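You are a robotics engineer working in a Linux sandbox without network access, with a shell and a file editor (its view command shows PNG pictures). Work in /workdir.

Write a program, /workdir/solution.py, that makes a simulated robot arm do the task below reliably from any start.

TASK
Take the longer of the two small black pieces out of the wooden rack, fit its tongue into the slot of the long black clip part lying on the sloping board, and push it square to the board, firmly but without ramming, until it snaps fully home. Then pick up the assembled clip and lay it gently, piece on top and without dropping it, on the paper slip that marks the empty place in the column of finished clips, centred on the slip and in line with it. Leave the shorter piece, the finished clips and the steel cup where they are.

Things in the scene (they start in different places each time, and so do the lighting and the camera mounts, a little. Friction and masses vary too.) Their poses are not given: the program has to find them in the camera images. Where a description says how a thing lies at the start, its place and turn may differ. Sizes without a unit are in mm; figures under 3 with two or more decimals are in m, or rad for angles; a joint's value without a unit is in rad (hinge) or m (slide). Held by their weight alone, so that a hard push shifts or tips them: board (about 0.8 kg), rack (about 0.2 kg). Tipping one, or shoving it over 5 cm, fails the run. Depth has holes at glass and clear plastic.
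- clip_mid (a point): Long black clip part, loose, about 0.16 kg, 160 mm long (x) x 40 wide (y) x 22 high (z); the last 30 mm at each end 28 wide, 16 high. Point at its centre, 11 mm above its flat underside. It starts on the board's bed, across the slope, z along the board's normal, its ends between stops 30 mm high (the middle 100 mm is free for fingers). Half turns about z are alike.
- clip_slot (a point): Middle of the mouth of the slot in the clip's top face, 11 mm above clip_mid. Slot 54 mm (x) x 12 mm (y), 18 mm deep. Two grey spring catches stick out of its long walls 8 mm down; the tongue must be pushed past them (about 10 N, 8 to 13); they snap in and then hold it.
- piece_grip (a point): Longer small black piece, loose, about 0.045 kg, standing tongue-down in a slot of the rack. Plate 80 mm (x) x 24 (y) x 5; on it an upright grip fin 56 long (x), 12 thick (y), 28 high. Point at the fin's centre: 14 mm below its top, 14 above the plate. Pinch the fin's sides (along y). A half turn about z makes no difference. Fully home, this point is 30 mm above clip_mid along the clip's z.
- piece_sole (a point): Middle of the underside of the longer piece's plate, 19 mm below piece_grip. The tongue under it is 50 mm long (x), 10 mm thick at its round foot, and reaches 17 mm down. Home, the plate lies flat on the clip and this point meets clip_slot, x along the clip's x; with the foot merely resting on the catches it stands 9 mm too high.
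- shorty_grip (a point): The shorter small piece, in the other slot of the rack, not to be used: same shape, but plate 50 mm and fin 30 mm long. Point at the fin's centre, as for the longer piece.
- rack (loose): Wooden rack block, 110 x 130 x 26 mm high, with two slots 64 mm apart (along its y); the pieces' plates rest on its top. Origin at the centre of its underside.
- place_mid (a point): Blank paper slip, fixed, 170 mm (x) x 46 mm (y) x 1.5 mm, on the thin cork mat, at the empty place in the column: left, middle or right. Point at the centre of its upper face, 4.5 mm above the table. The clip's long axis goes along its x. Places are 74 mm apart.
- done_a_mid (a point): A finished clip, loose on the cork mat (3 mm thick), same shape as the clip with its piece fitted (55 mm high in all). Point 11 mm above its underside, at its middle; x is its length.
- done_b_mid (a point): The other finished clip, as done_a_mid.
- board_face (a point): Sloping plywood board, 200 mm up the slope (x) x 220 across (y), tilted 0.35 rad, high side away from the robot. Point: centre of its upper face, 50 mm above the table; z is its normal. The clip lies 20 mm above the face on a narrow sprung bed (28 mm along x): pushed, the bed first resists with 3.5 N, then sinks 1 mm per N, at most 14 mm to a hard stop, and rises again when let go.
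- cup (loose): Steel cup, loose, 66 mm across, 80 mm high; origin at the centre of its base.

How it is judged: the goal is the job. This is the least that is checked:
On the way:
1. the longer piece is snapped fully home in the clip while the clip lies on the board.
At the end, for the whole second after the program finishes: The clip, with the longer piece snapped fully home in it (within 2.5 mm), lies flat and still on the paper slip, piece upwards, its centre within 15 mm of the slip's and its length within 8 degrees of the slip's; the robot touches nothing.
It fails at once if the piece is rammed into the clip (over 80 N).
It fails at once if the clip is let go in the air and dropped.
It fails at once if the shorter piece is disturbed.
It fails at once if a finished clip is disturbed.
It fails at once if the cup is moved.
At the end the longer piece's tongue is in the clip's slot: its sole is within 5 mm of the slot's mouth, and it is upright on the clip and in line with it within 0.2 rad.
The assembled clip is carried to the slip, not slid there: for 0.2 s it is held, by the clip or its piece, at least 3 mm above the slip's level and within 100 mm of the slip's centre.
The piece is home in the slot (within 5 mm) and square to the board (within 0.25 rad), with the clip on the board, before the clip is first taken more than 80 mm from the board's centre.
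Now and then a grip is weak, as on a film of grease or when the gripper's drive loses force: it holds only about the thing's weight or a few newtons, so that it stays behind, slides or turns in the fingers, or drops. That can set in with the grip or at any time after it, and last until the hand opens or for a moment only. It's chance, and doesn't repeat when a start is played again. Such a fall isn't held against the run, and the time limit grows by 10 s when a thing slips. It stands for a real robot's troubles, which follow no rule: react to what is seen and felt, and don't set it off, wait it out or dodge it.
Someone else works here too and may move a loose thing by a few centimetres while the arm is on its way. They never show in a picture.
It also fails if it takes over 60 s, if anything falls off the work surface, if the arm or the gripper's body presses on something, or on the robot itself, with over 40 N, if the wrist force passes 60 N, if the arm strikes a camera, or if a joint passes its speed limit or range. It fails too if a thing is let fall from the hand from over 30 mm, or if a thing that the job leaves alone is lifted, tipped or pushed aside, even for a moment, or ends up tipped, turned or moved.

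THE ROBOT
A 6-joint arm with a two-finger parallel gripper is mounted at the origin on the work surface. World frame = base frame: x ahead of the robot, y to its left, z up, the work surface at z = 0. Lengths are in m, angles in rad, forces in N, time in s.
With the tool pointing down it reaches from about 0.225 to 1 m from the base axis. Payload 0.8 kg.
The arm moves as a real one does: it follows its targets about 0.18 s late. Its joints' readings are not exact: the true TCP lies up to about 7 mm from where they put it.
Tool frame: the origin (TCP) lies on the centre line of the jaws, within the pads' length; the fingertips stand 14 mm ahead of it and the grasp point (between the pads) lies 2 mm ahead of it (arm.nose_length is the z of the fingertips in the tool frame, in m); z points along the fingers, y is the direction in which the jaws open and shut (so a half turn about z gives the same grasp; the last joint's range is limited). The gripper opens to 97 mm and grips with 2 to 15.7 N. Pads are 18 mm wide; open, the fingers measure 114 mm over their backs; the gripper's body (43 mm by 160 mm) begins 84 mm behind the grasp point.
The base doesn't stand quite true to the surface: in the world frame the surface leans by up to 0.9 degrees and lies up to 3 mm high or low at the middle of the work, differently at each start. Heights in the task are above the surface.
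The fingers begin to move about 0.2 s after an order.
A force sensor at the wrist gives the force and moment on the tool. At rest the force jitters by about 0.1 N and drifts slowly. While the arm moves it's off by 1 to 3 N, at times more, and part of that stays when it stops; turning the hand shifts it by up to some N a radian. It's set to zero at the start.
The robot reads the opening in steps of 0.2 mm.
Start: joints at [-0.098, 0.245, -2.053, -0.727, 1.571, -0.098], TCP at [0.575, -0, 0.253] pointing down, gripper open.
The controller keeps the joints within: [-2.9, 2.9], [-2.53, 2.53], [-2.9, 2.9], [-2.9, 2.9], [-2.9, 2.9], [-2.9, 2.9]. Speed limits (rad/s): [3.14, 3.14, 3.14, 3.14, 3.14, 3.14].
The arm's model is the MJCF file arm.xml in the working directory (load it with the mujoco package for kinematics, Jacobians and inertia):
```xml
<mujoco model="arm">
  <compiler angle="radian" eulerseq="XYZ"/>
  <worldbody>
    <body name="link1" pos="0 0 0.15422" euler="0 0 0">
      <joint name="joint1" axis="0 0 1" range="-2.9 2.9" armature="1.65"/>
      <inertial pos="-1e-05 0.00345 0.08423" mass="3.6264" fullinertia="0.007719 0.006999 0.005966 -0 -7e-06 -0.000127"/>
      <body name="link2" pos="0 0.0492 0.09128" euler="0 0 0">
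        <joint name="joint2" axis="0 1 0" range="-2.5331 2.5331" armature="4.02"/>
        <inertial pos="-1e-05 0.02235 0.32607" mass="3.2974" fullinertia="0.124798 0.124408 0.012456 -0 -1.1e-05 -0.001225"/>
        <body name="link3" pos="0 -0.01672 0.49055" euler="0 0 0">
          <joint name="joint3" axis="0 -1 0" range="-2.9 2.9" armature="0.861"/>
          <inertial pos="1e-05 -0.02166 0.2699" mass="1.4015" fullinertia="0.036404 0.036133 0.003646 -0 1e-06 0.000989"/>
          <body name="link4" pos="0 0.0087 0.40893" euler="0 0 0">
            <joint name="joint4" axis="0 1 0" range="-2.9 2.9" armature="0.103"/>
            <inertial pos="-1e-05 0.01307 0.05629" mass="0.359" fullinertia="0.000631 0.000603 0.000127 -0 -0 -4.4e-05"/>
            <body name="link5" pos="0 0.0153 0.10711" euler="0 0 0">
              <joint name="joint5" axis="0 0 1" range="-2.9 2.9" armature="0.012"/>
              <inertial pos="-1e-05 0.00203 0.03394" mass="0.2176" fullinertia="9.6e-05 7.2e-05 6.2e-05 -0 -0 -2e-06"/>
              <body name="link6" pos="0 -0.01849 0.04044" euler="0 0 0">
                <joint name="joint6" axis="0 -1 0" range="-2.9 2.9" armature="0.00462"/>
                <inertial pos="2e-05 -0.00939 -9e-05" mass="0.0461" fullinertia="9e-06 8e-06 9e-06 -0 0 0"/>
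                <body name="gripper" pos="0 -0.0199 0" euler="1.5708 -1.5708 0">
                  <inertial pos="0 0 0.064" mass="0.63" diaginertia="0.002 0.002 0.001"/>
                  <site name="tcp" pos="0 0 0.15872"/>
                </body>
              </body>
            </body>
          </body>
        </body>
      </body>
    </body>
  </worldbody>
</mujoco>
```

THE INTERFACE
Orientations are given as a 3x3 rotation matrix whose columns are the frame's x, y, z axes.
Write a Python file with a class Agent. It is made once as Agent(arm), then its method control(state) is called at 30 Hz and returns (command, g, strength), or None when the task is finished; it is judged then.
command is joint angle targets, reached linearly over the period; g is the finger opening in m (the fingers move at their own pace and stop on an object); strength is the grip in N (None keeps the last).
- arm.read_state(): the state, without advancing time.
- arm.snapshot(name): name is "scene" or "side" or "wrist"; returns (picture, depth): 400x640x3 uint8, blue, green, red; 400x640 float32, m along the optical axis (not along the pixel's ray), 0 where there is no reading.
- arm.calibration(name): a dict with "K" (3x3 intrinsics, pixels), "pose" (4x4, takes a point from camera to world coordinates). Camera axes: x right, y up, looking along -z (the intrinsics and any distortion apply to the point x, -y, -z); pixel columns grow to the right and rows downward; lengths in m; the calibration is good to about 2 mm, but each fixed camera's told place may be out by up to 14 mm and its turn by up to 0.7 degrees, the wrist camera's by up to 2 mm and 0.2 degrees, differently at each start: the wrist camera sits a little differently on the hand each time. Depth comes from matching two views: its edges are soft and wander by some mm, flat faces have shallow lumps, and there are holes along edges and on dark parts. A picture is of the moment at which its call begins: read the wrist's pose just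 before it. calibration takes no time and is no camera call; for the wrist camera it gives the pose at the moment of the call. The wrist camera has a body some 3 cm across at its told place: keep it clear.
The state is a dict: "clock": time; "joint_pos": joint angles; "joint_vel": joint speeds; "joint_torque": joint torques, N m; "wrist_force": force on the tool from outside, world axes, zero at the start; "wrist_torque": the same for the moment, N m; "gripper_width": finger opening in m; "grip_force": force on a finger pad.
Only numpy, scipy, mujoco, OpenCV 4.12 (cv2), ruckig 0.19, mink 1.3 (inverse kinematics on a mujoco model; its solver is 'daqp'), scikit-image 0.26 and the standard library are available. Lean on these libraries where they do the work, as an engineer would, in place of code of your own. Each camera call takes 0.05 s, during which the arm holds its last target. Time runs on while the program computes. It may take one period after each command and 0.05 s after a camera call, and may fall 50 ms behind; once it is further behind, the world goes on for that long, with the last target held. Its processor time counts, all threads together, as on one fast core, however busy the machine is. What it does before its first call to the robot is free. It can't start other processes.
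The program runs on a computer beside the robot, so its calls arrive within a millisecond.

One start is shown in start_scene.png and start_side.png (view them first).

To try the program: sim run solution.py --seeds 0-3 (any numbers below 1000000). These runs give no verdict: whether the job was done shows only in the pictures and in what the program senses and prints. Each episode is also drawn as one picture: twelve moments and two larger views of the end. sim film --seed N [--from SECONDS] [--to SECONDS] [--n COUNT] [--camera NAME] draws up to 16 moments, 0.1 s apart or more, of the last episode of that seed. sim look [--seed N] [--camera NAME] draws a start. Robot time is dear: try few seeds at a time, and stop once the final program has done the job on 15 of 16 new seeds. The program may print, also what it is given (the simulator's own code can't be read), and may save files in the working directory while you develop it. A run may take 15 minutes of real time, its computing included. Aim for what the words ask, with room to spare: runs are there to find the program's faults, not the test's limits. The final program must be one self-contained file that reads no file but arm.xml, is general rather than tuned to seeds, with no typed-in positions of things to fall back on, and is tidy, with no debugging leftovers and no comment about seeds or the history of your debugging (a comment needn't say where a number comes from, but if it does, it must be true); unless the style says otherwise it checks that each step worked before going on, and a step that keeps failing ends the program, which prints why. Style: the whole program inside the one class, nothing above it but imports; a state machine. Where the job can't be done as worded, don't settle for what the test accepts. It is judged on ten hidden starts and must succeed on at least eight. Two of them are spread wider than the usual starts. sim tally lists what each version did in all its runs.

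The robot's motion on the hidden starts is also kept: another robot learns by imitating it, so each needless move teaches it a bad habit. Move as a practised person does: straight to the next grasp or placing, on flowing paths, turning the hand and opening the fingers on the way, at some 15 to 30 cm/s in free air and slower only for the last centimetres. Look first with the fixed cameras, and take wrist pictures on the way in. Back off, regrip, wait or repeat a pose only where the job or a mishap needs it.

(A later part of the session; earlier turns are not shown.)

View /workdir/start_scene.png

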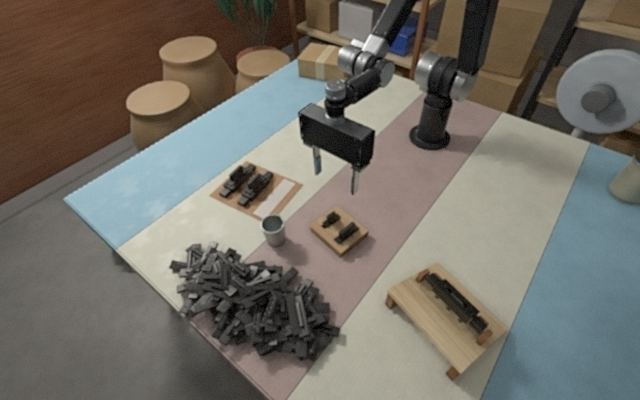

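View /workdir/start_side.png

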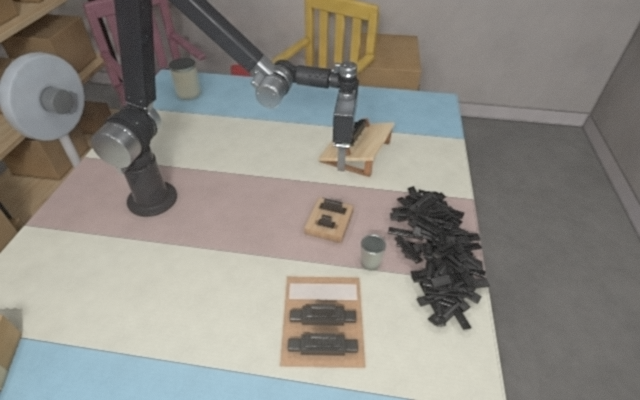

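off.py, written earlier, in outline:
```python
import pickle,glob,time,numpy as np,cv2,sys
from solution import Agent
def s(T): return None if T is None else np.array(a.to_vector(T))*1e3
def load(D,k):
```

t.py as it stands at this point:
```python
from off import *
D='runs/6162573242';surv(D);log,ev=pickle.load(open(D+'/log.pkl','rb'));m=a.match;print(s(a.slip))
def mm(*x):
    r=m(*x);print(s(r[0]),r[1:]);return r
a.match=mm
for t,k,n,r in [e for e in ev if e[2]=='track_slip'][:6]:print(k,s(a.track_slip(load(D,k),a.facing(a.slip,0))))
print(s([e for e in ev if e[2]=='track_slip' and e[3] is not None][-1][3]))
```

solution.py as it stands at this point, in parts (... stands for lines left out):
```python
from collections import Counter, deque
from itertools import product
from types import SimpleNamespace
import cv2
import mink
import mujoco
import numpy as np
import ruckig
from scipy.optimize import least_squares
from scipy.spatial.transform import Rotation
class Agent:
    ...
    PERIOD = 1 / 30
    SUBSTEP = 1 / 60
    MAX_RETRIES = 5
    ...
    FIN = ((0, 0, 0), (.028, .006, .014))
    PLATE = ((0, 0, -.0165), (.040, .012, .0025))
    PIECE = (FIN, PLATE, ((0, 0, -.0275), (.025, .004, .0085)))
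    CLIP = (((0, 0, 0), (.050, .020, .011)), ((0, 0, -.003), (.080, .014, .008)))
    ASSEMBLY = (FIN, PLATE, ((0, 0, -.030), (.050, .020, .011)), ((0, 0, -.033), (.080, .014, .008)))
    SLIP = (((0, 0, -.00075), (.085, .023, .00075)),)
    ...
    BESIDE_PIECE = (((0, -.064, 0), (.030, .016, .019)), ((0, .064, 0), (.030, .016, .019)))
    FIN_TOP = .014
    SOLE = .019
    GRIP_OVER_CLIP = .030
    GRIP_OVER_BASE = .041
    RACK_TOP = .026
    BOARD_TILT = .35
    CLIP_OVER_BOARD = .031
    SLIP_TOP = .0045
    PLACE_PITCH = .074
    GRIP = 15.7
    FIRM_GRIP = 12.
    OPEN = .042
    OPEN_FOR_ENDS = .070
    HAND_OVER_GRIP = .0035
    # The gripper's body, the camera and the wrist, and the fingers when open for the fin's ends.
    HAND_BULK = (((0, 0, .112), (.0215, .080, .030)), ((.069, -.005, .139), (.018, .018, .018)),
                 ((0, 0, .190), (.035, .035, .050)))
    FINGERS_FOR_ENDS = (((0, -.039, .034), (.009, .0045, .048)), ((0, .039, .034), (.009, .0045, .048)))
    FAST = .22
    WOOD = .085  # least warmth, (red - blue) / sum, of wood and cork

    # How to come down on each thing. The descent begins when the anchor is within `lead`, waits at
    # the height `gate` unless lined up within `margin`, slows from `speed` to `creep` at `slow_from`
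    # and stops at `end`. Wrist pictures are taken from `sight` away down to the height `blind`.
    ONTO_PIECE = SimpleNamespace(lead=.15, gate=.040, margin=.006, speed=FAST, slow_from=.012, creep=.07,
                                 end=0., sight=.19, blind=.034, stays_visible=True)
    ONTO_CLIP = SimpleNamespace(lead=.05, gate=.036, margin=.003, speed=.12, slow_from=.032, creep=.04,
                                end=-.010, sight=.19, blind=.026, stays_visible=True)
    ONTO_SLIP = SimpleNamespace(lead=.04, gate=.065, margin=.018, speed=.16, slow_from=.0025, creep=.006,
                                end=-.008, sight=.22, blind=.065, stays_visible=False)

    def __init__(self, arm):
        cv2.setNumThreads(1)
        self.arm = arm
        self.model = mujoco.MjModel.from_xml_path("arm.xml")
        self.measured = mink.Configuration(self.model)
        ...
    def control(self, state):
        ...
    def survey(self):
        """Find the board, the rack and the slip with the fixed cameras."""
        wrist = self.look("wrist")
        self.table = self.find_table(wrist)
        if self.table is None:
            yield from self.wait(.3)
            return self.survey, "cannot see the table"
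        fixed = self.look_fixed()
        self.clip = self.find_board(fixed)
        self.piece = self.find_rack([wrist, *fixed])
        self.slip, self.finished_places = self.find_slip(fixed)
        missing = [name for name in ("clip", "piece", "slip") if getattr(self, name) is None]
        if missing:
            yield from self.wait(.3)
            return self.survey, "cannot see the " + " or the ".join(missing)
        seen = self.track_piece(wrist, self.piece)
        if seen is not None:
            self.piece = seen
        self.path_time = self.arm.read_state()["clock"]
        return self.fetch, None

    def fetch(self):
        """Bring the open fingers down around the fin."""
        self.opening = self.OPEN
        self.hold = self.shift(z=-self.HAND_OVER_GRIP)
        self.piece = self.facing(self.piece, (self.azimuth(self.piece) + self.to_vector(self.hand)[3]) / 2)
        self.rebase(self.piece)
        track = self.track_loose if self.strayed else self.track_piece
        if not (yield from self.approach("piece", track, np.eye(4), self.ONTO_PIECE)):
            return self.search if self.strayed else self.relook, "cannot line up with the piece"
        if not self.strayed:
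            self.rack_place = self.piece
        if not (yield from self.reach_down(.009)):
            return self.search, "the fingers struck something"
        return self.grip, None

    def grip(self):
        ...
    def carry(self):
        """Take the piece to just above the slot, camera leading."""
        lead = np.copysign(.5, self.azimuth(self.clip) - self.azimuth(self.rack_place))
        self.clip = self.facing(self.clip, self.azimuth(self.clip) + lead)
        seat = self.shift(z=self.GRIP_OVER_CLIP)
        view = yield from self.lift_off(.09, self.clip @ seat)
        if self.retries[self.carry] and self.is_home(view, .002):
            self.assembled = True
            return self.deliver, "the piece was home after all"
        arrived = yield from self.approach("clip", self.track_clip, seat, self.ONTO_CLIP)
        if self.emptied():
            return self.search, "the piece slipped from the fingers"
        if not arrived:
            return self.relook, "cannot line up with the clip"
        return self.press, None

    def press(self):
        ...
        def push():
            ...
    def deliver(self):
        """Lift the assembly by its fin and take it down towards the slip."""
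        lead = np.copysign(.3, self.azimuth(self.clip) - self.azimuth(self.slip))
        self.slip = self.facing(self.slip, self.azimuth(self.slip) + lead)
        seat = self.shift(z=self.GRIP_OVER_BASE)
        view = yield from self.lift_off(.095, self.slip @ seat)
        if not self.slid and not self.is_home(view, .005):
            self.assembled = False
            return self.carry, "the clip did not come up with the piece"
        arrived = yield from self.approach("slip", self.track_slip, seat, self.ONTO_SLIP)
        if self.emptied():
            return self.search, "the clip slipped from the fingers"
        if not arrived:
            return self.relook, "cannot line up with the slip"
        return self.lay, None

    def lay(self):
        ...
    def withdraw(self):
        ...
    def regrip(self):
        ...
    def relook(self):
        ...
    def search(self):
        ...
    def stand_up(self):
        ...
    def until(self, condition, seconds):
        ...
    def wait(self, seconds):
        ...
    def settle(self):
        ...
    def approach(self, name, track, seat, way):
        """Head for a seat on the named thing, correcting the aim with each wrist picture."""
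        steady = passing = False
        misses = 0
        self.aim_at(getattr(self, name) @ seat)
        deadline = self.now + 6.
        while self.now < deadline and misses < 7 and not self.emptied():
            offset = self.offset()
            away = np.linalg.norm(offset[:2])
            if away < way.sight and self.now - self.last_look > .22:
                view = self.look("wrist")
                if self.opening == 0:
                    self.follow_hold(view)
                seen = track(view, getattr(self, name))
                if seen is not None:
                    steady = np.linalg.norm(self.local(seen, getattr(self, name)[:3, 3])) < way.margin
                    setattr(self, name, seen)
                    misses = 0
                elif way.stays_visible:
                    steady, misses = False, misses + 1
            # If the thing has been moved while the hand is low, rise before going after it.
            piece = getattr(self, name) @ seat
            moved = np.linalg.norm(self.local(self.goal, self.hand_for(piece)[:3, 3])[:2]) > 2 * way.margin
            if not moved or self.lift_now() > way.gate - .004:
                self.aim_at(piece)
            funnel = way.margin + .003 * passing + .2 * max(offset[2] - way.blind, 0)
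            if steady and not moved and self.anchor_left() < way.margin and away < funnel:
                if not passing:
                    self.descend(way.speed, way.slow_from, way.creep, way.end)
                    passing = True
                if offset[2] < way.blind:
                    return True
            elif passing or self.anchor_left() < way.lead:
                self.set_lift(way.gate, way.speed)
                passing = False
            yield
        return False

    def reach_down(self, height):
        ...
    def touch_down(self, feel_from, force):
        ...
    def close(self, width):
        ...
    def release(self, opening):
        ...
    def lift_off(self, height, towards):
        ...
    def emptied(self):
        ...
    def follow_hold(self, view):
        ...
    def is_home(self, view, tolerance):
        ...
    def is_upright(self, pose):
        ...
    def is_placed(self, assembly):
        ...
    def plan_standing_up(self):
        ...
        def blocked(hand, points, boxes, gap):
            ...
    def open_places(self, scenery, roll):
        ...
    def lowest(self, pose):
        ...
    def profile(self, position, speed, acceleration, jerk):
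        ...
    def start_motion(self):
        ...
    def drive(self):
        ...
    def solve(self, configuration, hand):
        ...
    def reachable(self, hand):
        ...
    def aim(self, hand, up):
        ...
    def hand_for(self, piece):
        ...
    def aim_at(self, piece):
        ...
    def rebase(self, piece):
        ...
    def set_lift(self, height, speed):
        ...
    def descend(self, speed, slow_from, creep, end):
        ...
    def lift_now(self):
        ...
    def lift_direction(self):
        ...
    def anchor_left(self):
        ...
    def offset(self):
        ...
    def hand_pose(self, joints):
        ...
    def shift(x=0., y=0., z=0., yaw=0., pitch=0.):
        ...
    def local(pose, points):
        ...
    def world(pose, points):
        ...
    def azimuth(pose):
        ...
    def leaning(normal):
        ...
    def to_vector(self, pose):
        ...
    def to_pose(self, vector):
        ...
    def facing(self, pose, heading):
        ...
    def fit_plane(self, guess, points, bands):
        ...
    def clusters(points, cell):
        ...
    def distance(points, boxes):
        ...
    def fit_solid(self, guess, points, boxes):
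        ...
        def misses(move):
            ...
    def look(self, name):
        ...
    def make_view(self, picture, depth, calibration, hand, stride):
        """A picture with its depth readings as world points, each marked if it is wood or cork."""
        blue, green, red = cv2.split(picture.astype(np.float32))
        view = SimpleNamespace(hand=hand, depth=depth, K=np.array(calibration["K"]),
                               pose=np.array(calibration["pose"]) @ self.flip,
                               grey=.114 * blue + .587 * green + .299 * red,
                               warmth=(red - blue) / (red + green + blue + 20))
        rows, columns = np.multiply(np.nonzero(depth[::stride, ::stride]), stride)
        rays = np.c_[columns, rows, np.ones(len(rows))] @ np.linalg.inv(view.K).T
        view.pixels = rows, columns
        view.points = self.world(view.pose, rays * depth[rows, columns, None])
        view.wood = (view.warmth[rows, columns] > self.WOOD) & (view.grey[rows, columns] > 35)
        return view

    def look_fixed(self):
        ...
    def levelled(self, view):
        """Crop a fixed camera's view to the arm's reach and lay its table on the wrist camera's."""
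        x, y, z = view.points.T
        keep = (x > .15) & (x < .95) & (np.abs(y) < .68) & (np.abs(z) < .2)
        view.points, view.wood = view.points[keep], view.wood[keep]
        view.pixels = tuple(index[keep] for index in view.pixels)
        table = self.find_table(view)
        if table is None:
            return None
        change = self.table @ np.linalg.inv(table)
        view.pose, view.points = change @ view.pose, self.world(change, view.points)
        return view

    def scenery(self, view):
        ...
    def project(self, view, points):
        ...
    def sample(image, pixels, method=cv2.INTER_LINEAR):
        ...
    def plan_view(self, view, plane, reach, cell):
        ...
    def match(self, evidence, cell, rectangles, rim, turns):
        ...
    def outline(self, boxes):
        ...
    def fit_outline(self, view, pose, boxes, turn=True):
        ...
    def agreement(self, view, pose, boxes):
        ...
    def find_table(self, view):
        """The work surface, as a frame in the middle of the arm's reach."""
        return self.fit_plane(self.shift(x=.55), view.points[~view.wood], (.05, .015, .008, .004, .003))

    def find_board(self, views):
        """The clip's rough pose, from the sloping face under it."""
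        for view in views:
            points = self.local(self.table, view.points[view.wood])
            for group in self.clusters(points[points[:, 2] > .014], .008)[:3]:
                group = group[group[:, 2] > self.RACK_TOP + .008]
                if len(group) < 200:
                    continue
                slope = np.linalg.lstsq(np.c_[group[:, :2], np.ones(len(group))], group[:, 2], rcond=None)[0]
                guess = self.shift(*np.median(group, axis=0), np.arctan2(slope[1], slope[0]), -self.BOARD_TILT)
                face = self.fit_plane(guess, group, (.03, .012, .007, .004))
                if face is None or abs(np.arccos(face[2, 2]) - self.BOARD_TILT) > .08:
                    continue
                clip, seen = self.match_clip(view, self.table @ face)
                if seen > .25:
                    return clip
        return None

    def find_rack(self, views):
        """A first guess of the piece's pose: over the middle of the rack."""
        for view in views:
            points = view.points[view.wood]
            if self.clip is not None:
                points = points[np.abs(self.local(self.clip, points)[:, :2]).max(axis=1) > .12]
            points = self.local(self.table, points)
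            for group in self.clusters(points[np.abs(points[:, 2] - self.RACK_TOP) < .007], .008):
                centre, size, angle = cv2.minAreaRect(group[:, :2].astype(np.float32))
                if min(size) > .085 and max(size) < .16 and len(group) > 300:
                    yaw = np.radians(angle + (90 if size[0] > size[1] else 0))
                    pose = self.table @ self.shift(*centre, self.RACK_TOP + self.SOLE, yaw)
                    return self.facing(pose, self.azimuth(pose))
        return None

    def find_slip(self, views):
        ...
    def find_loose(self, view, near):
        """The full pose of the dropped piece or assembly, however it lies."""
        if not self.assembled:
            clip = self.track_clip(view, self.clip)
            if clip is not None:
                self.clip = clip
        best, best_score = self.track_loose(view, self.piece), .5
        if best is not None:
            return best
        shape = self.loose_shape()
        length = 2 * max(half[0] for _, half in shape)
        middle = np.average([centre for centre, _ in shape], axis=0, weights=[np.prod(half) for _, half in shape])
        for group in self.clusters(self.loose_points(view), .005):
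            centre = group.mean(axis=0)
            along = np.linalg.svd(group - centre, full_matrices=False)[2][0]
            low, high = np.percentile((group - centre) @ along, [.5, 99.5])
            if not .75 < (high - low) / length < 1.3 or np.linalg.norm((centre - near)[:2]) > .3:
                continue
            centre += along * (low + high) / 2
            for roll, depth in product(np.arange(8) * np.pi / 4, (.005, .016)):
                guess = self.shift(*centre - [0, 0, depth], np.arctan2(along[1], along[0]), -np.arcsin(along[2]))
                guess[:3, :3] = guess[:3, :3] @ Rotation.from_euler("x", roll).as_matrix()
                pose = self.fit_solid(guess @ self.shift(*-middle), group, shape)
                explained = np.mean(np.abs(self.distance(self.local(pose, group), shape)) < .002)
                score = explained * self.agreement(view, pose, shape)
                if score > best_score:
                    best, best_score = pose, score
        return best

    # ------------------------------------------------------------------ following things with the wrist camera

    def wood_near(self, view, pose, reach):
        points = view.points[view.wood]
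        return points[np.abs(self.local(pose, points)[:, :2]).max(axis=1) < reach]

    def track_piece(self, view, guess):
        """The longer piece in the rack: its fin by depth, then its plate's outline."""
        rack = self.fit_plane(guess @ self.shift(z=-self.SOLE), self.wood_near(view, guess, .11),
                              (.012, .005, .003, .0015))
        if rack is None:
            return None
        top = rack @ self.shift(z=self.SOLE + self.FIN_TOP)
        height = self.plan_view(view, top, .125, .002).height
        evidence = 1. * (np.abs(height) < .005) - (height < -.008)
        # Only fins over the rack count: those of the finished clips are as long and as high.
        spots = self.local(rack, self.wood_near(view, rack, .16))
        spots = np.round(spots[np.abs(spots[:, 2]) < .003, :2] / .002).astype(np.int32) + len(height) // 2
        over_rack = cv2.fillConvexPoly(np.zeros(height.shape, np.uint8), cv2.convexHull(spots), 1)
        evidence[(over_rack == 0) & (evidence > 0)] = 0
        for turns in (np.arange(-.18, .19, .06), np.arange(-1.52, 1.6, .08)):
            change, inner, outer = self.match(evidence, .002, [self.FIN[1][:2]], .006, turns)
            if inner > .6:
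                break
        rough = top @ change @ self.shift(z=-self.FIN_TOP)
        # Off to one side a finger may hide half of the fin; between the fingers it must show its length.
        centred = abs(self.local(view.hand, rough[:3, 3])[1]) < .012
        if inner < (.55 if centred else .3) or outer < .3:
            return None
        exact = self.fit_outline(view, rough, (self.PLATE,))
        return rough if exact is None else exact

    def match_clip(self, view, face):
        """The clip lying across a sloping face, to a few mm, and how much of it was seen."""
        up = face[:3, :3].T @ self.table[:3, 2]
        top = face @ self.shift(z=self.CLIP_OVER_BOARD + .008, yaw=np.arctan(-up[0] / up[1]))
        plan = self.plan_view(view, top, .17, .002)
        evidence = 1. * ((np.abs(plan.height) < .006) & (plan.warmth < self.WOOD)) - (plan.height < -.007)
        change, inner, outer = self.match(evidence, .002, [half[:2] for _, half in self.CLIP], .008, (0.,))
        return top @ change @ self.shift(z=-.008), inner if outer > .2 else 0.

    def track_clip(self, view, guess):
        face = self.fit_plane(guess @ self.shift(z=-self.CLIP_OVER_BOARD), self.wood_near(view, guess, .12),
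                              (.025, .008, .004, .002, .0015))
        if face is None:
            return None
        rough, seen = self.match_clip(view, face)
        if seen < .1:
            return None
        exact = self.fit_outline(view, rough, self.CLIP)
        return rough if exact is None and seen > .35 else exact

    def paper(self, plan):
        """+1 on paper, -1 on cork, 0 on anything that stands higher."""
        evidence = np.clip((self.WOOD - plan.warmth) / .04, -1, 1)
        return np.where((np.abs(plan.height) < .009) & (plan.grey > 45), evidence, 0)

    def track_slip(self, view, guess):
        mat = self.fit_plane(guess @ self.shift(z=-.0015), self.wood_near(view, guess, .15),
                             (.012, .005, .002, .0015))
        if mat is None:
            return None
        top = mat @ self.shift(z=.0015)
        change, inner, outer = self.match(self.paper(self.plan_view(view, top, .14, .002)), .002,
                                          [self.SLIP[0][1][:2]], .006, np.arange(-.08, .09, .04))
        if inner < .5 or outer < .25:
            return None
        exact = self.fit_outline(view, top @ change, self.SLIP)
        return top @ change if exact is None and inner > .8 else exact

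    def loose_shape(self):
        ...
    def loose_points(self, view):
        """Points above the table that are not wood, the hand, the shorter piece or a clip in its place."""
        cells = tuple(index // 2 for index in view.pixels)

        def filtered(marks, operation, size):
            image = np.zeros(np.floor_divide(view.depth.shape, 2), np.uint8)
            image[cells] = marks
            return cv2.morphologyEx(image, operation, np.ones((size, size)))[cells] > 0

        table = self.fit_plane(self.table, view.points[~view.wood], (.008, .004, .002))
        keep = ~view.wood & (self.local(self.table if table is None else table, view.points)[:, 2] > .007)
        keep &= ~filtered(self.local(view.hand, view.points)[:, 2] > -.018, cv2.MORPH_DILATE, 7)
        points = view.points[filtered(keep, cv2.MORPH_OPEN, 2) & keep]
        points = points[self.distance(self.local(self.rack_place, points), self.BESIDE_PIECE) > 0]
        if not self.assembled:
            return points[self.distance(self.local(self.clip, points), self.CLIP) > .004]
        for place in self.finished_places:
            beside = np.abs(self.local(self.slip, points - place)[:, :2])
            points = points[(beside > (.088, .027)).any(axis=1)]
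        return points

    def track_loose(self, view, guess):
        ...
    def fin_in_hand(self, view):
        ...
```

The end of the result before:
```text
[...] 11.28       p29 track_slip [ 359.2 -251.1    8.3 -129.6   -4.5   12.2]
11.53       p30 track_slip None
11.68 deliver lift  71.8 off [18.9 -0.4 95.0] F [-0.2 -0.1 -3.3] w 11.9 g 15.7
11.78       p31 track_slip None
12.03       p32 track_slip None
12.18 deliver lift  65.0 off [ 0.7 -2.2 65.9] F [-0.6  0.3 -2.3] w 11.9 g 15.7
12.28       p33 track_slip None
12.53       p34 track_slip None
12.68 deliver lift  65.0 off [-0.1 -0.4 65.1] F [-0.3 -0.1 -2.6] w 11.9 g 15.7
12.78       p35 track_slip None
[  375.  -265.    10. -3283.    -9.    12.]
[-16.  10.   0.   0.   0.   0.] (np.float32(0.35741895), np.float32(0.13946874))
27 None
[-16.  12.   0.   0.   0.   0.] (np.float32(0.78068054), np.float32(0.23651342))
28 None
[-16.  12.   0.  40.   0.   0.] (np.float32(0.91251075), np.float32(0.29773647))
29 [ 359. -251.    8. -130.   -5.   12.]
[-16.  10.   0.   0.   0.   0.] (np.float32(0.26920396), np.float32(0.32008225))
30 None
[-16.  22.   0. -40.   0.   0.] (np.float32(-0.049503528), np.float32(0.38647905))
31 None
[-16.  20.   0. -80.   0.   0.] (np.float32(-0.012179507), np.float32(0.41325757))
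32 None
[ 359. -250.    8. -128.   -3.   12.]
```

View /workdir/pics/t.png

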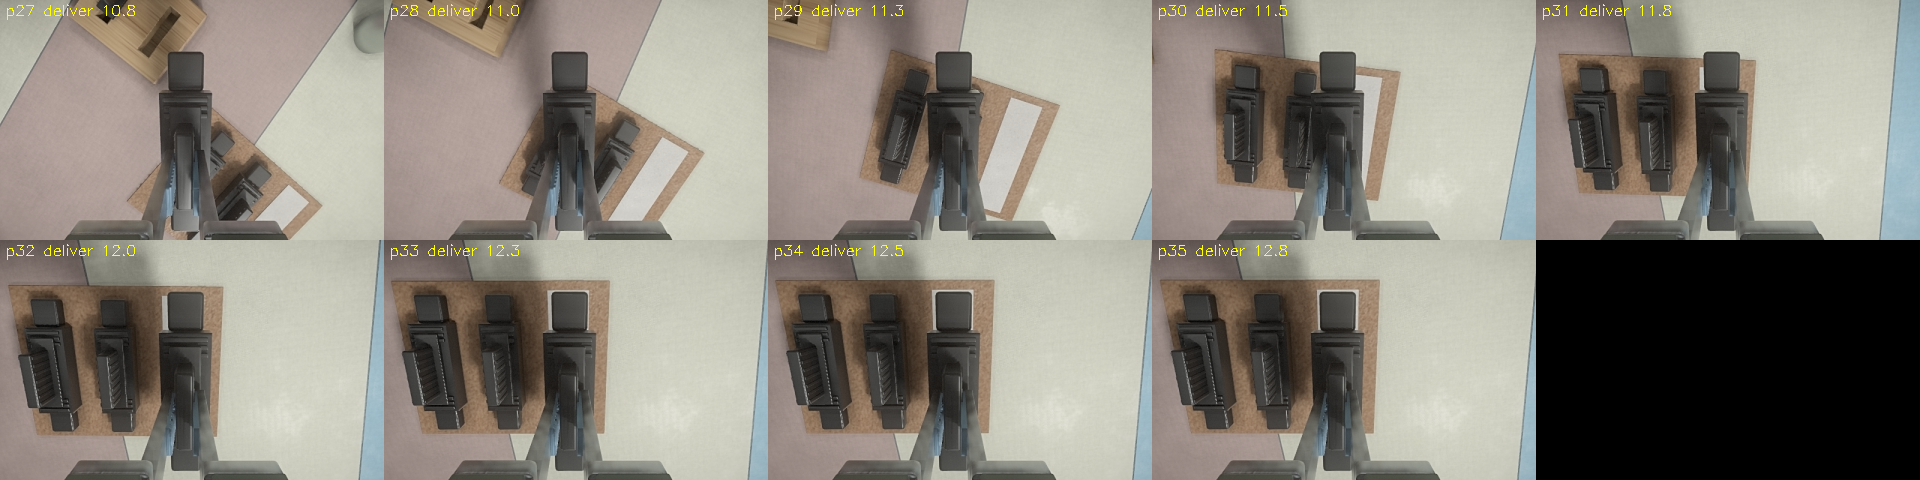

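```bash
cd /workdir; python - <<'E'
s=open('solution.py').read()
def rep(a,b):
    global s
    assert s.count(a)==1,a
    s=s.replace(a,b)
rep('''                    steady = np.linalg.norm(self.local(seen, getattr(self, name)[:3, 3])) < way.margin
''','''                    steady = way.fixed or np.linalg.norm(self.local(seen, getattr(self, name)[:3, 3])) < way.margin
''')
rep("elif way.stays_visible:","elif not way.fixed:")
s=s.replace("stays_visible=True","fixed=False").replace("stays_visible=False","fixed=True")
rep('''down to the height `blind`.
''','''down to the height `blind`.
    # One sighting does for a `fixed` thing; a loose one must stay in sight and hold still.
''')
rep("np.clip((self.WOOD - plan.warmth) / .04, -1, 1)","np.clip((.07 - plan.warmth) / .035, -1, 1)")
rep("if inner < .5 or outer < .25:","if inner < .5 or outer < .15:")
open('solution.py','w').write(s)
E
cat > t.py <<'E'
from off import *
log,ev=pickle.load(open('runs/6162573242/log.pkl','rb'))
for l in log:
    if np.linalg.norm(l['st']['wrist_force'])>17:print(l['name'],l['st']['clock'],l['st']['wrist_force'],l['off']*1e3)
seen=set();np.set_printoptions(precision=2)
for D in sorted(glob.glob('old/*')+glob.glob('runs/*')):
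    log,ev=pickle.load(open(D+'/log.pkl','rb'));m=a.match;sc=[]
    def mm(*x):
        r=m(*x);sc.append((x[1],r[1],r[2]));return r
    a.match=mm;surv(D);del a.match
    key=tuple(np.round(a.slip[:2,3],2))
    S=[(i,r) for t,i,n,r in ev if n=='track_slip' and r is not None]
    if key in seen or not S:continue
    seen.add(key);o=[]
    for n,z in(('track_piece',-.019),('track_clip',-.031),('track_slip',-.0015)):
        k,P=[(i,r) for t,i,nn,r in ev if nn==n and r is not None][-1];v=load(D,k);L=a.local(P@a.shift(z=z),v.points)
        mk=(abs(L[:,2])<.0012)&(abs(L[:,0])<(.05 if n=='track_piece' else .09))&(abs(L[:,1])>.025)&(abs(L[:,1])<(.031 if n!='track_clip' else .08));o.append(np.percentile(v.warmth[v.pixels][mk],[10,50]))
    fx=[a.track_slip(load(D,i),S[-1][1]) is not None for t,i,n,r in ev if n=='track_slip']
    print(D[-4:],*o,'slip',np.array([i+u for c,i,u in sc if c==.005]),'err %.0f'%(np.linalg.norm((a.slip-S[-1][1])[:2,3])*1e3),'fixes',sum(fx[:5]),'clip %.2f'%[i for c,i,u in sc if c==.002][0])
E
python t.py
```

```text
fetch 1.5667 [-11.  -1.  31.] [ 1. -1. 23.]
fetch 1.65 [-10.  -0.  31.] [ 3. -1. 23.]
fetch 1.6833 [-10.  -1.  30.] [ 3. -1. 23.]
fetch 1.7167 [-10.  -1.  30.] [ 3. -1. 23.]
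fetch 1.75 [-2. -1. 17.] [ 3. -1. 23.]
8295 [0.11 0.12] [0.09 0.1 ] [0.12 0.13] slip [1.5  1.62] err 13 fixes 3 clip 0.63
3113 [0.11 0.12] [0.08 0.1 ] [0.13 0.13] slip [0.73 1.68] err 1 fixes 4 clip 0.71
8402 [0.12 0.13] [0.08 0.09] [0.11 0.13] slip [1.5  1.37] err 1 fixes 2 clip 0.64
8852 [0.11 0.13] [0.09 0.1 ] [0.13 0.14] slip [1.38 1.65] err 14 fixes 3 clip 0.58
9853 [0.11 0.13] [0.09 0.1 ] [0.13 0.14] slip [1.23 1.54] err 2 fixes 3 clip 0.42
5240 [0.11 0.13] [0.09 0.1 ] [0.13 0.14] slip [1.55 1.67] err 26 fixes 3 clip 0.39
9785 [0.12 0.14] [0.09 0.11] [0.13 0.14] slip [1.16 1.62] err 16 fixes 3 clip 0.63
7416 [0.12 0.13] [0.09 0.1 ] [0.12 0.13] slip [1.31 1.36] err 5 fixes 3 clip 0.64
5452 [0.12 0.14] [0.09 0.1 ] [0.12 0.13] slip [1.29 1.43] err 15 fixes 3 clip 0.75
4509 [0.13 0.14] [0.09 0.1 ] [0.11 0.12] slip [1.07 1.58] err 12 fixes 3 clip 0.45
9895 [0.13 0.15] [0.09 0.1 ] [0.13 0.15] slip [1.1  1.17] err 14 fixes 4 clip 0.69
1510 [0.12 0.13] [0.09 0.1 ] [0.12 0.13] slip [1.25 1.46] err 2 fixes 2 clip 0.48
7357 [0.11 0.13] [0.09 0.1 ] [0.13 0.14] slip [1.34 1.68] err 6 fixes 4 clip 0.52
0023 [0.13 0.14] [0.09 0.09] [0.11 0.13] slip [1.17 1.46] err 13 fixes 3 clip 0.33
7165 [0.11 0.12] [0.08 0.09] [0.1  0.12] slip [1.02 1.69] err 10 fixes 2 clip 0.70
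0798 [0.11 0.12] [0.09 0.1 ] [0.11 0.12] slip [1.25 1.56] err 9 fixes 4 clip 0.49
3242 [0.12 0.13] [0.09 0.1 ] [0.1  0.11] slip [0.75 1.58] err 21 fixes 2 clip 0.50
```

```bash
cd /workdir; python - <<'E'
s=open('solution.py').read()
def rep(a,b,n=1):
    global s
    assert s.count(a)==n,(a,s.count(a))
    s=s.replace(a,b)
rep('''    WOOD = .085  # least warmth, (red - blue) / sum, of wood and cork
''','''    # Warmth is (red - blue) / (red + green + blue). Above WOOD a thing is not one of the black parts;
    # above TAN it is not the table either, as with the rack and the cork but not always the pale plywood.
    WOOD = .06
    TAN = .088
''')
rep('''        view.wood = (view.warmth[rows, columns] > self.WOOD) & (view.grey[rows, columns] > 35)
''','''        warmth = np.where(view.grey[rows, columns] > 35, view.warmth[rows, columns], 0)
        view.wood, view.tan = warmth > self.WOOD, warmth > self.TAN
''')
rep("each marked if it is wood or cork.","each marked for its warmth.")
rep("view.points, view.wood = view.points[keep], view.wood[keep]","view.points, view.wood, view.tan = view.points[keep], view.wood[keep], view.tan[keep]")
rep("self.shift(x=.55), view.points[~view.wood]","self.shift(x=.55), view.points[~view.tan]")
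rep("self.fit_plane(self.table, view.points[~view.wood]","self.fit_plane(self.table, view.points[~view.tan]")
rep('''            points = view.points[view.wood]
            if self.clip is not None''','''            points = view.points[view.tan]
            if self.clip is not None''')
rep('''    def wood_near(self, view, pose, reach):
        points = view.points[view.wood]
''','''    def near(self, points, pose, reach):
''')
rep("self.wood_near(view, guess, .11)","self.near(view.points[view.tan], guess, .11)")
rep("self.wood_near(view, rack, .16)","self.near(view.points[view.tan], rack, .16)")
rep('''self.shift(z=-self.CLIP_OVER_BOARD), self.wood_near(view, guess, .12),
                              (.025''','''self.shift(z=-self.CLIP_OVER_BOARD),
                              self.near(view.points[view.wood], guess, .12), (.025''')
rep("self.wood_near(view, guess, .15)","self.near(view.points[view.tan], guess, .15)")
rep("(plan.warmth < self.WOOD)) - (plan","(plan.warmth < self.TAN)) - (plan")
rep("gate=.040, margin=.006, speed=FAST, slow_from=.012, creep=.07","gate=.046, margin=.006, speed=FAST, slow_from=.044, creep=.09")
open('solution.py','w').write(s)
E
cat > t.py <<'E'
from off import *
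seen=set();np.set_printoptions(precision=1,floatmode='fixed')
for D in sorted(glob.glob('old/*')+glob.glob('runs/[5]*'))+['runs/6162573242','runs/6088030798','runs/6080637165']:
    log,ev=pickle.load(open(D+'/log.pkl','rb'));t,fx,p=surv(D);key=tuple(np.round(a.slip[:2,3],2))
    if key in seen:continue
    seen.add(key);k,C=[(i,r) for t,i,nn,r in ev if nn=='track_clip' and r is not None][-1];v=load(D,k);L=a.local(C,v.points)
    mk=(abs(L[:,2]-.005)<.002)&(abs(L[:,0]-.065)<.01)&(abs(L[:,1])<.01);r=a.track_clip(v,C)
    a.rack_place=p;a.assembled=False;a.piece=a.shift(z=1);f=a.find_loose(load(D,0),p[:3,3])
    print(D[-4:],'black',np.percentile(v.warmth[v.pixels][mk],[50,95])*100,'survey',(a.clip-C)[:2,3]*1e3,a.find_board(fx[1:]) is not None,'fine',s(np.linalg.inv(C)@r)[[0,1,2,3]],'loose',f is not None and (f-p)[:3,3]*1e3)
E
python t.py; awk 'length>120{print FNR": "length}' solution.py
```

```text
8295 black [3.4 4.0] survey [-0.7  0.4] False fine [-3.3 -0.0  0.0  1.8] loose [-1.6  1.3  0.0]
3113 black [1.0 1.3] survey [ 2.0 -3.0] False fine [-0.1  0.0  0.0  0.4] loose [ 0.9 -0.4  0.2]
8402 black [2.9 3.9] survey [1.4 3.9] False fine [ 0.0  0.0 -0.0 -0.2] loose [-0.1 -0.7  0.1]
8852 black [0.9 1.4] survey [13.7  8.0] False fine [-0.0  0.1 -0.0  2.4] loose [ 0.9  0.3 -0.1]
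9853 black [1.3 1.7] survey [ 9.8 -1.3] False fine [-0.0  0.1  0.0 -5.3] loose [-1.1 -0.2 -0.2]
5240 black [0.6 1.2] survey [ 5.9 19.2] True fine [-0.9  0.4 -0.0 -1.3] loose [-0.7 -0.4  0.0]
9785 black [1.3 1.6] survey [17.9  6.8] False fine [ 0.0  0.2  0.0 -2.1] loose [-1.3  0.7 -0.2]
7416 black [0.6 0.8] survey [-3.1 -5.1] False fine [-0.1  0.1  0.0 -2.6] loose [ 0.0 -0.1  0.0]
5452 black [0.7 1.4] survey [ 1.0 -2.8] False fine [-0.0 -0.0 -0.0  2.1] loose [-0.1  0.6 -0.1]
4509 black [3.9 4.8] survey [ 3.3 12.3] False fine [ 0.0  0.1 -0.0  0.8] loose [-1.6 -0.9  0.1]
9895 black [1.5 1.8] survey [-6.3 -6.0] True fine [ 0.0  0.0 -0.0 -0.0] loose [-0.5 -0.2 -0.0]
1510 black [2.8 3.5] survey [-0.9  0.6] True fine [-0.0 -0.0 -0.0  0.3] loose [-1.3 -0.3 -0.2]
7357 black [0.6 1.0] survey [12.5  5.2] False fine [ 0.0 -0.0 -0.0 -0.0] loose [-1.1 -0.2 -0.2]
0023 black [0.7 1.4] survey [ 3.8 -2.3] True fine [-0.0  0.0  0.0 -0.8] loose [-1.9 -0.7  0.2]
3242 black [3.3 4.2] survey [13.4 20.1] False fine [ 0.0  0.0 -0.0 -0.1] loose [ 1.3 -0.6 -0.1]
0798 black [3.2 4.4] survey [8.6 8.2] True fine [ 0.0  0.0 -0.0 -0.2] loose [-1.4 -1.5 -0.1]
7165 black [3.6 4.3] survey [ 3.3 15.8] False fine [-0.0 -0.3 -0.0  7.2] loose [-0.6 -0.9 -0.2]
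```

```bash
cd /workdir; python - <<'E'
s=open('solution.py').read()
def rep(a,b,n=1):
    global s
    assert s.count(a)==n,(a,s.count(a))
    s=s.replace(a,b)
rep("WOOD = .06\n","WOOD = .065\n")
rep('''        """The clip's rough pose, from the sloping face under it."""
        for view in views:
''','''        """The clip's rough pose on the sloping face; if no view shows the clip well, over the face's middle."""
        over_face = None
        for view in views:
''')
rep('''                if seen > .25:
                    return clip
        return None
''','''                if seen > .25:
                    return clip
                if over_face is None:
                    middle = self.local(clip, (self.table @ face)[:3, 3])
                    over_face = clip @ self.shift(*middle[:2])
        return over_face
''')
open('solution.py','w').write(s)
E
python t.py | cut -c1-90 | head -3; sed -n '/ geometry$/,$p' solution.py | head -270; sim run solution.py --seeds 100-107
```

```text
8295 black [3.4 4.0] survey [-2.0 -0.5] True fine [-3.3 -0.1  0.0  1.9] loose [-2.6  0.9  
3113 black [1.0 1.3] survey [ 1.2 -1.8] True fine [-0.1  0.0  0.0  0.3] loose [ 1.0 -0.5  
8402 black [2.9 3.9] survey [1.5 5.8] True fine [ 0.0  0.0 -0.0 -0.2] loose [-0.2 -0.7  0.
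    # ------------------------------------------------------------------ geometry

    @staticmethod
    def shift(x=0., y=0., z=0., yaw=0., pitch=0.):
        pose = np.eye(4)
        pose[:3, :3] = Rotation.from_euler("ZY", [yaw, pitch]).as_matrix()
        pose[:3, 3] = x, y, z
        return pose

    @staticmethod
    def local(pose, points):
        return (points - pose[:3, 3]) @ pose[:3, :3]

    @staticmethod
    def world(pose, points):
        return points @ pose[:3, :3].T + pose[:3, 3]

    @staticmethod
    def azimuth(pose):
        return np.arctan2(pose[1, 3], pose[0, 3])

    @staticmethod
    def leaning(normal):
        """The shortest turn that takes the z axis to a normal."""
        return Rotation.align_vectors([normal], [[0., 0., 1.]])[0]

    def to_vector(self, pose):
        """Position, yaw and lean. Yaw is wrapped about the arm's direction, as the last joint's range is."""
        lean, azimuth = self.leaning(pose[:3, 2]), self.azimuth(pose)
        heading = lean.inv().apply(pose[:3, 0])
        yaw = azimuth + (np.arctan2(heading[1], heading[0]) - azimuth + np.pi) % (2 * np.pi) - np.pi
        return [*pose[:3, 3], yaw, *lean.as_rotvec()[:2]]

    def to_pose(self, vector):
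        pose = self.shift(*vector[:4])
        pose[:3, :3] = Rotation.from_rotvec([*vector[4:6], 0.]).as_matrix() @ pose[:3, :3]
        return pose

    def facing(self, pose, heading):
        """Of a pose and its half turn, the one whose x axis is nearer a heading."""
        ahead = pose[0, 0] * np.cos(heading) + pose[1, 0] * np.sin(heading)
        return pose if ahead >= 0 else pose @ self.shift(yaw=np.pi)

    def fit_plane(self, guess, points, bands):
        """Lay a frame's xy plane onto the points, keeping ever narrower bands of them."""
        points = self.local(guess, points)
        points = points[np.abs(points[:, 2]) < bands[0]]
        if len(points) < 60:
            return None
        points = points[::1 + len(points) // 3000]
        terms = np.c_[points[:, :2], np.ones(len(points))]
        plane = np.array([0., 0., np.median(points[:, 2])])
        for band in bands[1:]:
            near = np.abs(terms @ plane - points[:, 2]) < band
            if near.sum() < 40:
                return None
            plane = np.linalg.lstsq(terms[near], points[near, 2], rcond=None)[0]
        change = self.shift(z=plane[2])
        change[:3, :3] = self.leaning([-plane[0], -plane[1], 1.]).as_matrix()
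        return guess @ change

    @staticmethod
    def clusters(points, cell):
        """Groups of points that touch when seen from above, largest first."""
        if not len(points):
            return []
        index = tuple(((points[:, :2] - points[:, :2].min(axis=0)) / cell).astype(int).T)
        grid = np.zeros([i.max() + 1 for i in index], np.uint8)
        grid[index] = 1
        labels = cv2.connectedComponents(grid)[1][index]
        sizes = np.bincount(labels)
        return [points[labels == label] for label in np.argsort(-sizes) if sizes[label] >= 20]

    @staticmethod
    def distance(points, boxes):
        """Signed distance from points to a set of boxes."""
        centres, halves = np.transpose(boxes, (1, 0, 2))
        beyond = np.abs(points[:, None] - centres) - halves
        return (np.linalg.norm(np.maximum(beyond, 0), axis=2) + np.minimum(beyond.max(axis=2), 0)).min(axis=1)

    def fit_solid(self, guess, points, boxes):
        """Move a set of boxes until its surface lies on the points."""
        points = self.local(guess, points[::1 + len(points) // 250])

        def misses(move):
            return self.distance((points - move[:3]) @ Rotation.from_rotvec(move[3:]).as_matrix(), boxes)

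        move = least_squares(misses, np.zeros(6), x_scale=[.005] * 3 + [.2] * 3, loss="soft_l1",
                             f_scale=.001, ftol=1e-3, max_nfev=20).x
        change = self.shift(*move[:3])
        change[:3, :3] = Rotation.from_rotvec(move[3:]).as_matrix()
        return guess @ change

    # ------------------------------------------------------------------ pictures

    def look(self, name):
        hand = self.hand_pose(self.arm.read_state()["joint_pos"])
        calibration = self.arm.calibration(name)
        picture, depth = self.arm.snapshot(name)
        self.last_look = self.now
        return self.make_view(picture, depth, calibration, hand, 2 if name == "wrist" else 1)

    def make_view(self, picture, depth, calibration, hand, stride):
        """A picture with its depth readings as world points, each marked for its warmth."""
        blue, green, red = cv2.split(picture.astype(np.float32))
        view = SimpleNamespace(hand=hand, depth=depth, K=np.array(calibration["K"]),
                               pose=np.array(calibration["pose"]) @ self.flip,
                               grey=.114 * blue + .587 * green + .299 * red,
                               warmth=(red - blue) / (red + green + blue + 20))
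        rows, columns = np.multiply(np.nonzero(depth[::stride, ::stride]), stride)
        rays = np.c_[columns, rows, np.ones(len(rows))] @ np.linalg.inv(view.K).T
        view.pixels = rows, columns
        view.points = self.world(view.pose, rays * depth[rows, columns, None])
        warmth = np.where(view.grey[rows, columns] > 35, view.warmth[rows, columns], 0)
        view.wood, view.tan = warmth > self.WOOD, warmth > self.TAN
        return view

    def look_fixed(self):
        views = [self.levelled(self.look(name)) for name in ("scene", "side")]
        return [view for view in views if view is not None]

    def levelled(self, view):
        """Crop a fixed camera's view to the arm's reach and lay its table on the wrist camera's."""
        x, y, z = view.points.T
        keep = (x > .15) & (x < .95) & (np.abs(y) < .68) & (np.abs(z) < .2)
        view.points, view.wood, view.tan = view.points[keep], view.wood[keep], view.tan[keep]
        view.pixels = tuple(index[keep] for index in view.pixels)
        table = self.find_table(view)
        if table is None:
            return None
        change = self.table @ np.linalg.inv(table)
        view.pose, view.points = change @ view.pose, self.world(change, view.points)
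        return view

    def scenery(self, view):
        """The points below the raised hand, without the false ones that trail from steps in depth."""
        step = cv2.morphologyEx(view.depth, cv2.MORPH_GRADIENT, np.ones((5, 5)))[view.pixels]
        return view.points[(step < .04) & (view.points[:, 2] < .13)]

    def project(self, view, points):
        seen = self.local(view.pose, points) @ view.K.T
        return seen[..., :2] / seen[..., 2:], seen[..., 2]

    @staticmethod
    def sample(image, pixels, method=cv2.INTER_LINEAR):
        return cv2.remap(image, pixels.astype(np.float32), None, method)

    def plan_view(self, view, plane, reach, cell):
        """Resample a view on a square of a plane. Height is NaN where there is no depth."""
        count = round(reach / cell)
        y, x = np.mgrid[-count:count + 1, -count:count + 1] * cell
        pixels, distance = self.project(view, self.world(plane, np.dstack([x, y, 0 * x])))
        depth = self.sample(view.depth, pixels, cv2.INTER_NEAREST)
        height = self.local(plane, view.pose[:3, 3])[2] * (1 - depth / distance)
        return SimpleNamespace(height=np.where(depth > 0, height, np.nan),
                               warmth=self.sample(view.warmth, pixels),
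                               grey=self.sample(view.grey, pixels))

    def match(self, evidence, cell, rectangles, rim, turns):
        """Best fit of a shape to a map that is +1 on it, -1 beside it and 0 where unknown.

        Returns the shift from the map's centre and the mean agreement inside and around the shape.
        """
        count = int(np.ceil(max(np.hypot(a + rim, b + rim) for a, b in rectangles) / cell))
        y, x = np.mgrid[-count:count + 1, -count:count + 1] * cell
        evidence = evidence.astype(np.float32)
        best = None
        for turn in turns:
            along = np.abs(x * np.cos(turn) + y * np.sin(turn))
            across = np.abs(y * np.cos(turn) - x * np.sin(turn))
            outside = np.min([np.maximum(along - a, across - b) for a, b in rectangles], axis=0)
            inner, outer = outside <= 0, (outside > 0) & (outside <= rim)
            template = (inner / inner.sum() - outer / outer.sum()).astype(np.float32)
            _, score, _, place = cv2.minMaxLoc(cv2.matchTemplate(evidence, template, cv2.TM_CCORR))
            if best is None or score > best[0]:
                best = score, place, turn, inner, outer
        _, (column, row), turn, inner, outer = best
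        patch = evidence[row:row + len(inner), column:column + len(inner)]
        centre = (np.array([column, row]) + count - len(evidence) // 2) * cell
        return self.shift(*centre, yaw=turn), patch[inner].mean(), -patch[outer].mean()

    def outline(self, boxes):
        """Points on the top edges of a set of boxes, and their outward directions."""
        points, normals = [], []
        for (centre, half), axis, side in product(boxes, (0, 1), (-1, 1)):
            run = np.arange(.0015 - half[1 - axis], half[1 - axis] - .0014, (.0005, .001)[axis])
            edge, normal = np.zeros((2, len(run), 3))
            edge[:, axis], edge[:, 1 - axis], edge[:, 2] = side * half[axis], run, half[2]
            normal[:, axis] = side
            points.append(edge + centre)
            normals.append(normal)
        points, normals = np.vstack(points), np.vstack(normals)
        beside = (points + .002 * normals)[:, :2]
        free = np.all([(np.abs(beside) - half[:2]).max(axis=1) > .001 for _, half in boxes], axis=0)
        return points[free], normals[free]

    def fit_outline(self, view, pose, boxes, turn=True):
        """Refine x, y and yaw on the edges where a colourless thing meets wood or cork."""
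        edges, directions = self.outline(boxes)
        for reach in (.0035, .002, .0015):
            # Search across each edge in quarter millimetres; colour is judged 2 mm to either side.
            steps = np.arange(-reach - .002, reach + .0021, .00025)
            lines = self.world(pose, edges[:, None] + steps[:, None] * directions[:, None])
            pixels, distance = self.project(view, lines)
            shade, warmth = np.log(self.sample(view.grey, pixels) + 10), self.sample(view.warmth, pixels)
            depth = self.sample(view.depth, pixels, cv2.INTER_NEAREST)
            contrast = shade[:, 10:-6] - shade[:, 6:-10]
            contrast *= (warmth[:, 16:] > self.WOOD) & (warmth[:, 16:] - warmth[:, :-16] > .03)
            contrast *= np.sign(contrast.sum())
            # Shadows and reflections add edges further out, so take the innermost strong one.
            first = (contrast > .55 * contrast.max(axis=1, keepdims=True)).argmax(axis=1)
            around = np.abs(np.arange(contrast.shape[1]) - first[:, None] - 2) <= 3
            peak = (contrast * around).max(axis=1)
            weights = np.maximum(contrast - .5 * peak[:, None], 0) * around + 1e-9
            error = weights @ steps[8:-8] / weights.sum(axis=1)
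            hidden = ((depth > 0) & (depth < distance - .02)).any(axis=1)
            inside = ((pixels > 2) & (pixels < np.array(view.depth.shape[::-1]) - 3)).all(axis=(1, 2))
            good = (peak > .1) & inside & ~hidden
            points, normals, error = edges[good], directions[good, :2], error[good]
            terms = np.c_[normals, (points[:, 0] * normals[:, 1] - points[:, 1] * normals[:, 0]) * turn]
            weight = np.ones(len(error))
            for _ in range(6):
                change = np.linalg.solve(terms.T * weight @ terms + np.diag([.01, .01, 1e-4]),
                                         terms.T * weight @ error)
                weight = 1 / (1 + ((terms @ change - error) / (reach / 5)) ** 2)
            pose = pose @ self.shift(change[0], change[1], yaw=change[2])
        agree = np.abs(terms @ change - error) < .0008
        return pose if np.abs(normals[agree]).sum(axis=0).min() >= 12 and agree.mean() > .6 else None

    def agreement(self, view, pose, boxes):
        """Share of the pixels that a set of boxes would cover whose depth is as it would be."""
        centres, halves = np.transpose(boxes, (1, 0, 2))
        rows, columns = np.multiply(np.nonzero(view.depth[::3, ::3]), 3)
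        middle, far = self.project(view, pose[:3, 3])
        close = np.hypot(columns - middle[0], rows - middle[1]) < .1 * view.K[0, 0] / far
        rows, columns = rows[close], columns[close]
        rays = np.c_[columns, rows, np.ones(len(rows))] @ (pose[:3, :3].T @ view.pose[:3, :3] @ np.linalg.inv(view.K)).T
        eye = self.local(pose, view.pose[:3, 3])
        low, high = ((centres + side * halves - eye) / (rays[:, None] + 1e-12) for side in (-1, 1))
        enter, leave = np.minimum(low, high).max(axis=2), np.maximum(low, high).min(axis=2)
        behind = view.depth[rows, columns] - np.where(enter < leave, enter, np.inf).min(axis=1)
        behind = behind[behind > -.04]
        return np.mean(np.abs(behind) < .003) if len(behind) > 30 else 0.

    # ------------------------------------------------------------------ finding things from afar

    def find_table(self, view):
        """The work surface, as a frame in the middle of the arm's reach."""
        return self.fit_plane(self.shift(x=.55), view.points[~view.tan], (.05, .015, .008, .004, .003))

    def find_board(self, views):
        """The clip's rough pose on the sloping face; if no view shows the clip well, over the face's middle."""
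        over_face = None
        for view in views:
            points = self.local(self.table, view.points[view.wood])
            for group in self.clusters(points[points[:, 2] > .014], .008)[:3]:
                group = group[group[:, 2] > self.RACK_TOP + .008]
                if len(group) < 200:
                    continue
                slope = np.linalg.lstsq(np.c_[group[:, :2], np.ones(len(group))], group[:, 2], rcond=None)[0]
                guess = self.shift(*np.median(group, axis=0), np.arctan2(slope[1], slope[0]), -self.BOARD_TILT)
                face = self.fit_plane(guess, group, (.03, .012, .007, .004))
                if face is None or abs(np.arccos(face[2, 2]) - self.BOARD_TILT) > .08:
                    continue
                clip, seen = self.match_clip(view, self.table @ face)
                if seen > .25:
                    return clip
                if over_face is None:
                    middle = self.local(clip, (self.table @ face)[:3, 3])
                    over_face = clip @ self.shift(*middle[:2])
seed 100: ran (14.22 s, 0.14 s of it while the program computed)
  peaks (forces smoothed over 0.04 s; joint_speed as a share of its limit): {'wrist_N': 14.92, 'joint_speed': 0.3}
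  printed:
    Done: the assembled clip lies on the slip.
seed 101: ran (12.12 s, 0.14 s of it while the program computed)
  peaks (forces smoothed over 0.04 s; joint_speed as a share of its limit): {'wrist_N': 14.69, 'joint_speed': 0.28}
  printed:
    Done: the assembled clip lies on the slip.
seed 102: ran (13.1 s, 0.13 s of it while the program computed)
  peaks (forces smoothed over 0.04 s; joint_speed as a share of its limit): {'wrist_N': 14.83, 'joint_speed': 0.34}
  printed:
    Done: the assembled clip lies on the slip.
seed 103: ran (13.53 s, 0.13 s of it while the program computed)
  peaks (forces smoothed over 0.04 s; joint_speed as a share of its limit): {'wrist_N': 14.66, 'joint_speed': 0.39}
  printed:
    Done: the assembled clip lies on the slip.
seed 104: ran (13.81 s, 0.12 s of it while the program computed)
  peaks (forces smoothed over 0.04 s; joint_speed as a share of its limit): {'wrist_N': 14.13, 'joint_speed': 0.33}
  printed:
    Done: the assembled clip lies on the slip.
seed 105: ran (14.33 s, 0.12 s of it while the program computed)
  peaks (forces smoothed over 0.04 s; joint_speed as a share of its limit): {'wrist_N': 14.55, 'joint_speed': 0.24}
  printed:
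    Done: the assembled clip lies on the slip.
seed 106: ran (14.5 s, 0.13 s of it while the program computed)
  peaks (forces smoothed over 0.04 s; joint_speed as a share of its limit): {'wrist_N': 14.94, 'joint_speed': 0.28}
  printed:
    6.7 s: the grip is too weak to carry the clip; going to 'regrip'.
    Done: the assembled clip lies on the slip.
seed 107: ran (13.69 s, 0.11 s of it while the program computed)
  peaks (forces smoothed over 0.04 s; joint_speed as a share of its limit): {'wrist_N': 14.46, 'joint_speed': 0.23}
  printed:
    Done: the assembled clip lies on the slip.
seed 100 drawn, picture: /workdir/pics/film_52_100.png
seed 101 drawn, picture: /workdir/pics/film_52_101.png
seed 102 drawn, picture: /workdir/pics/film_52_102.png
seed 103 drawn, picture: /workdir/pics/film_52_103.png
seed 104 drawn, picture: /workdir/pics/film_52_104.png
seed 105 drawn, picture: /workdir/pics/film_52_105.png
seed 106 drawn, picture: /workdir/pics/film_52_106.png
seed 107 drawn, picture: /workdir/pics/film_52_107.png
8 run
```

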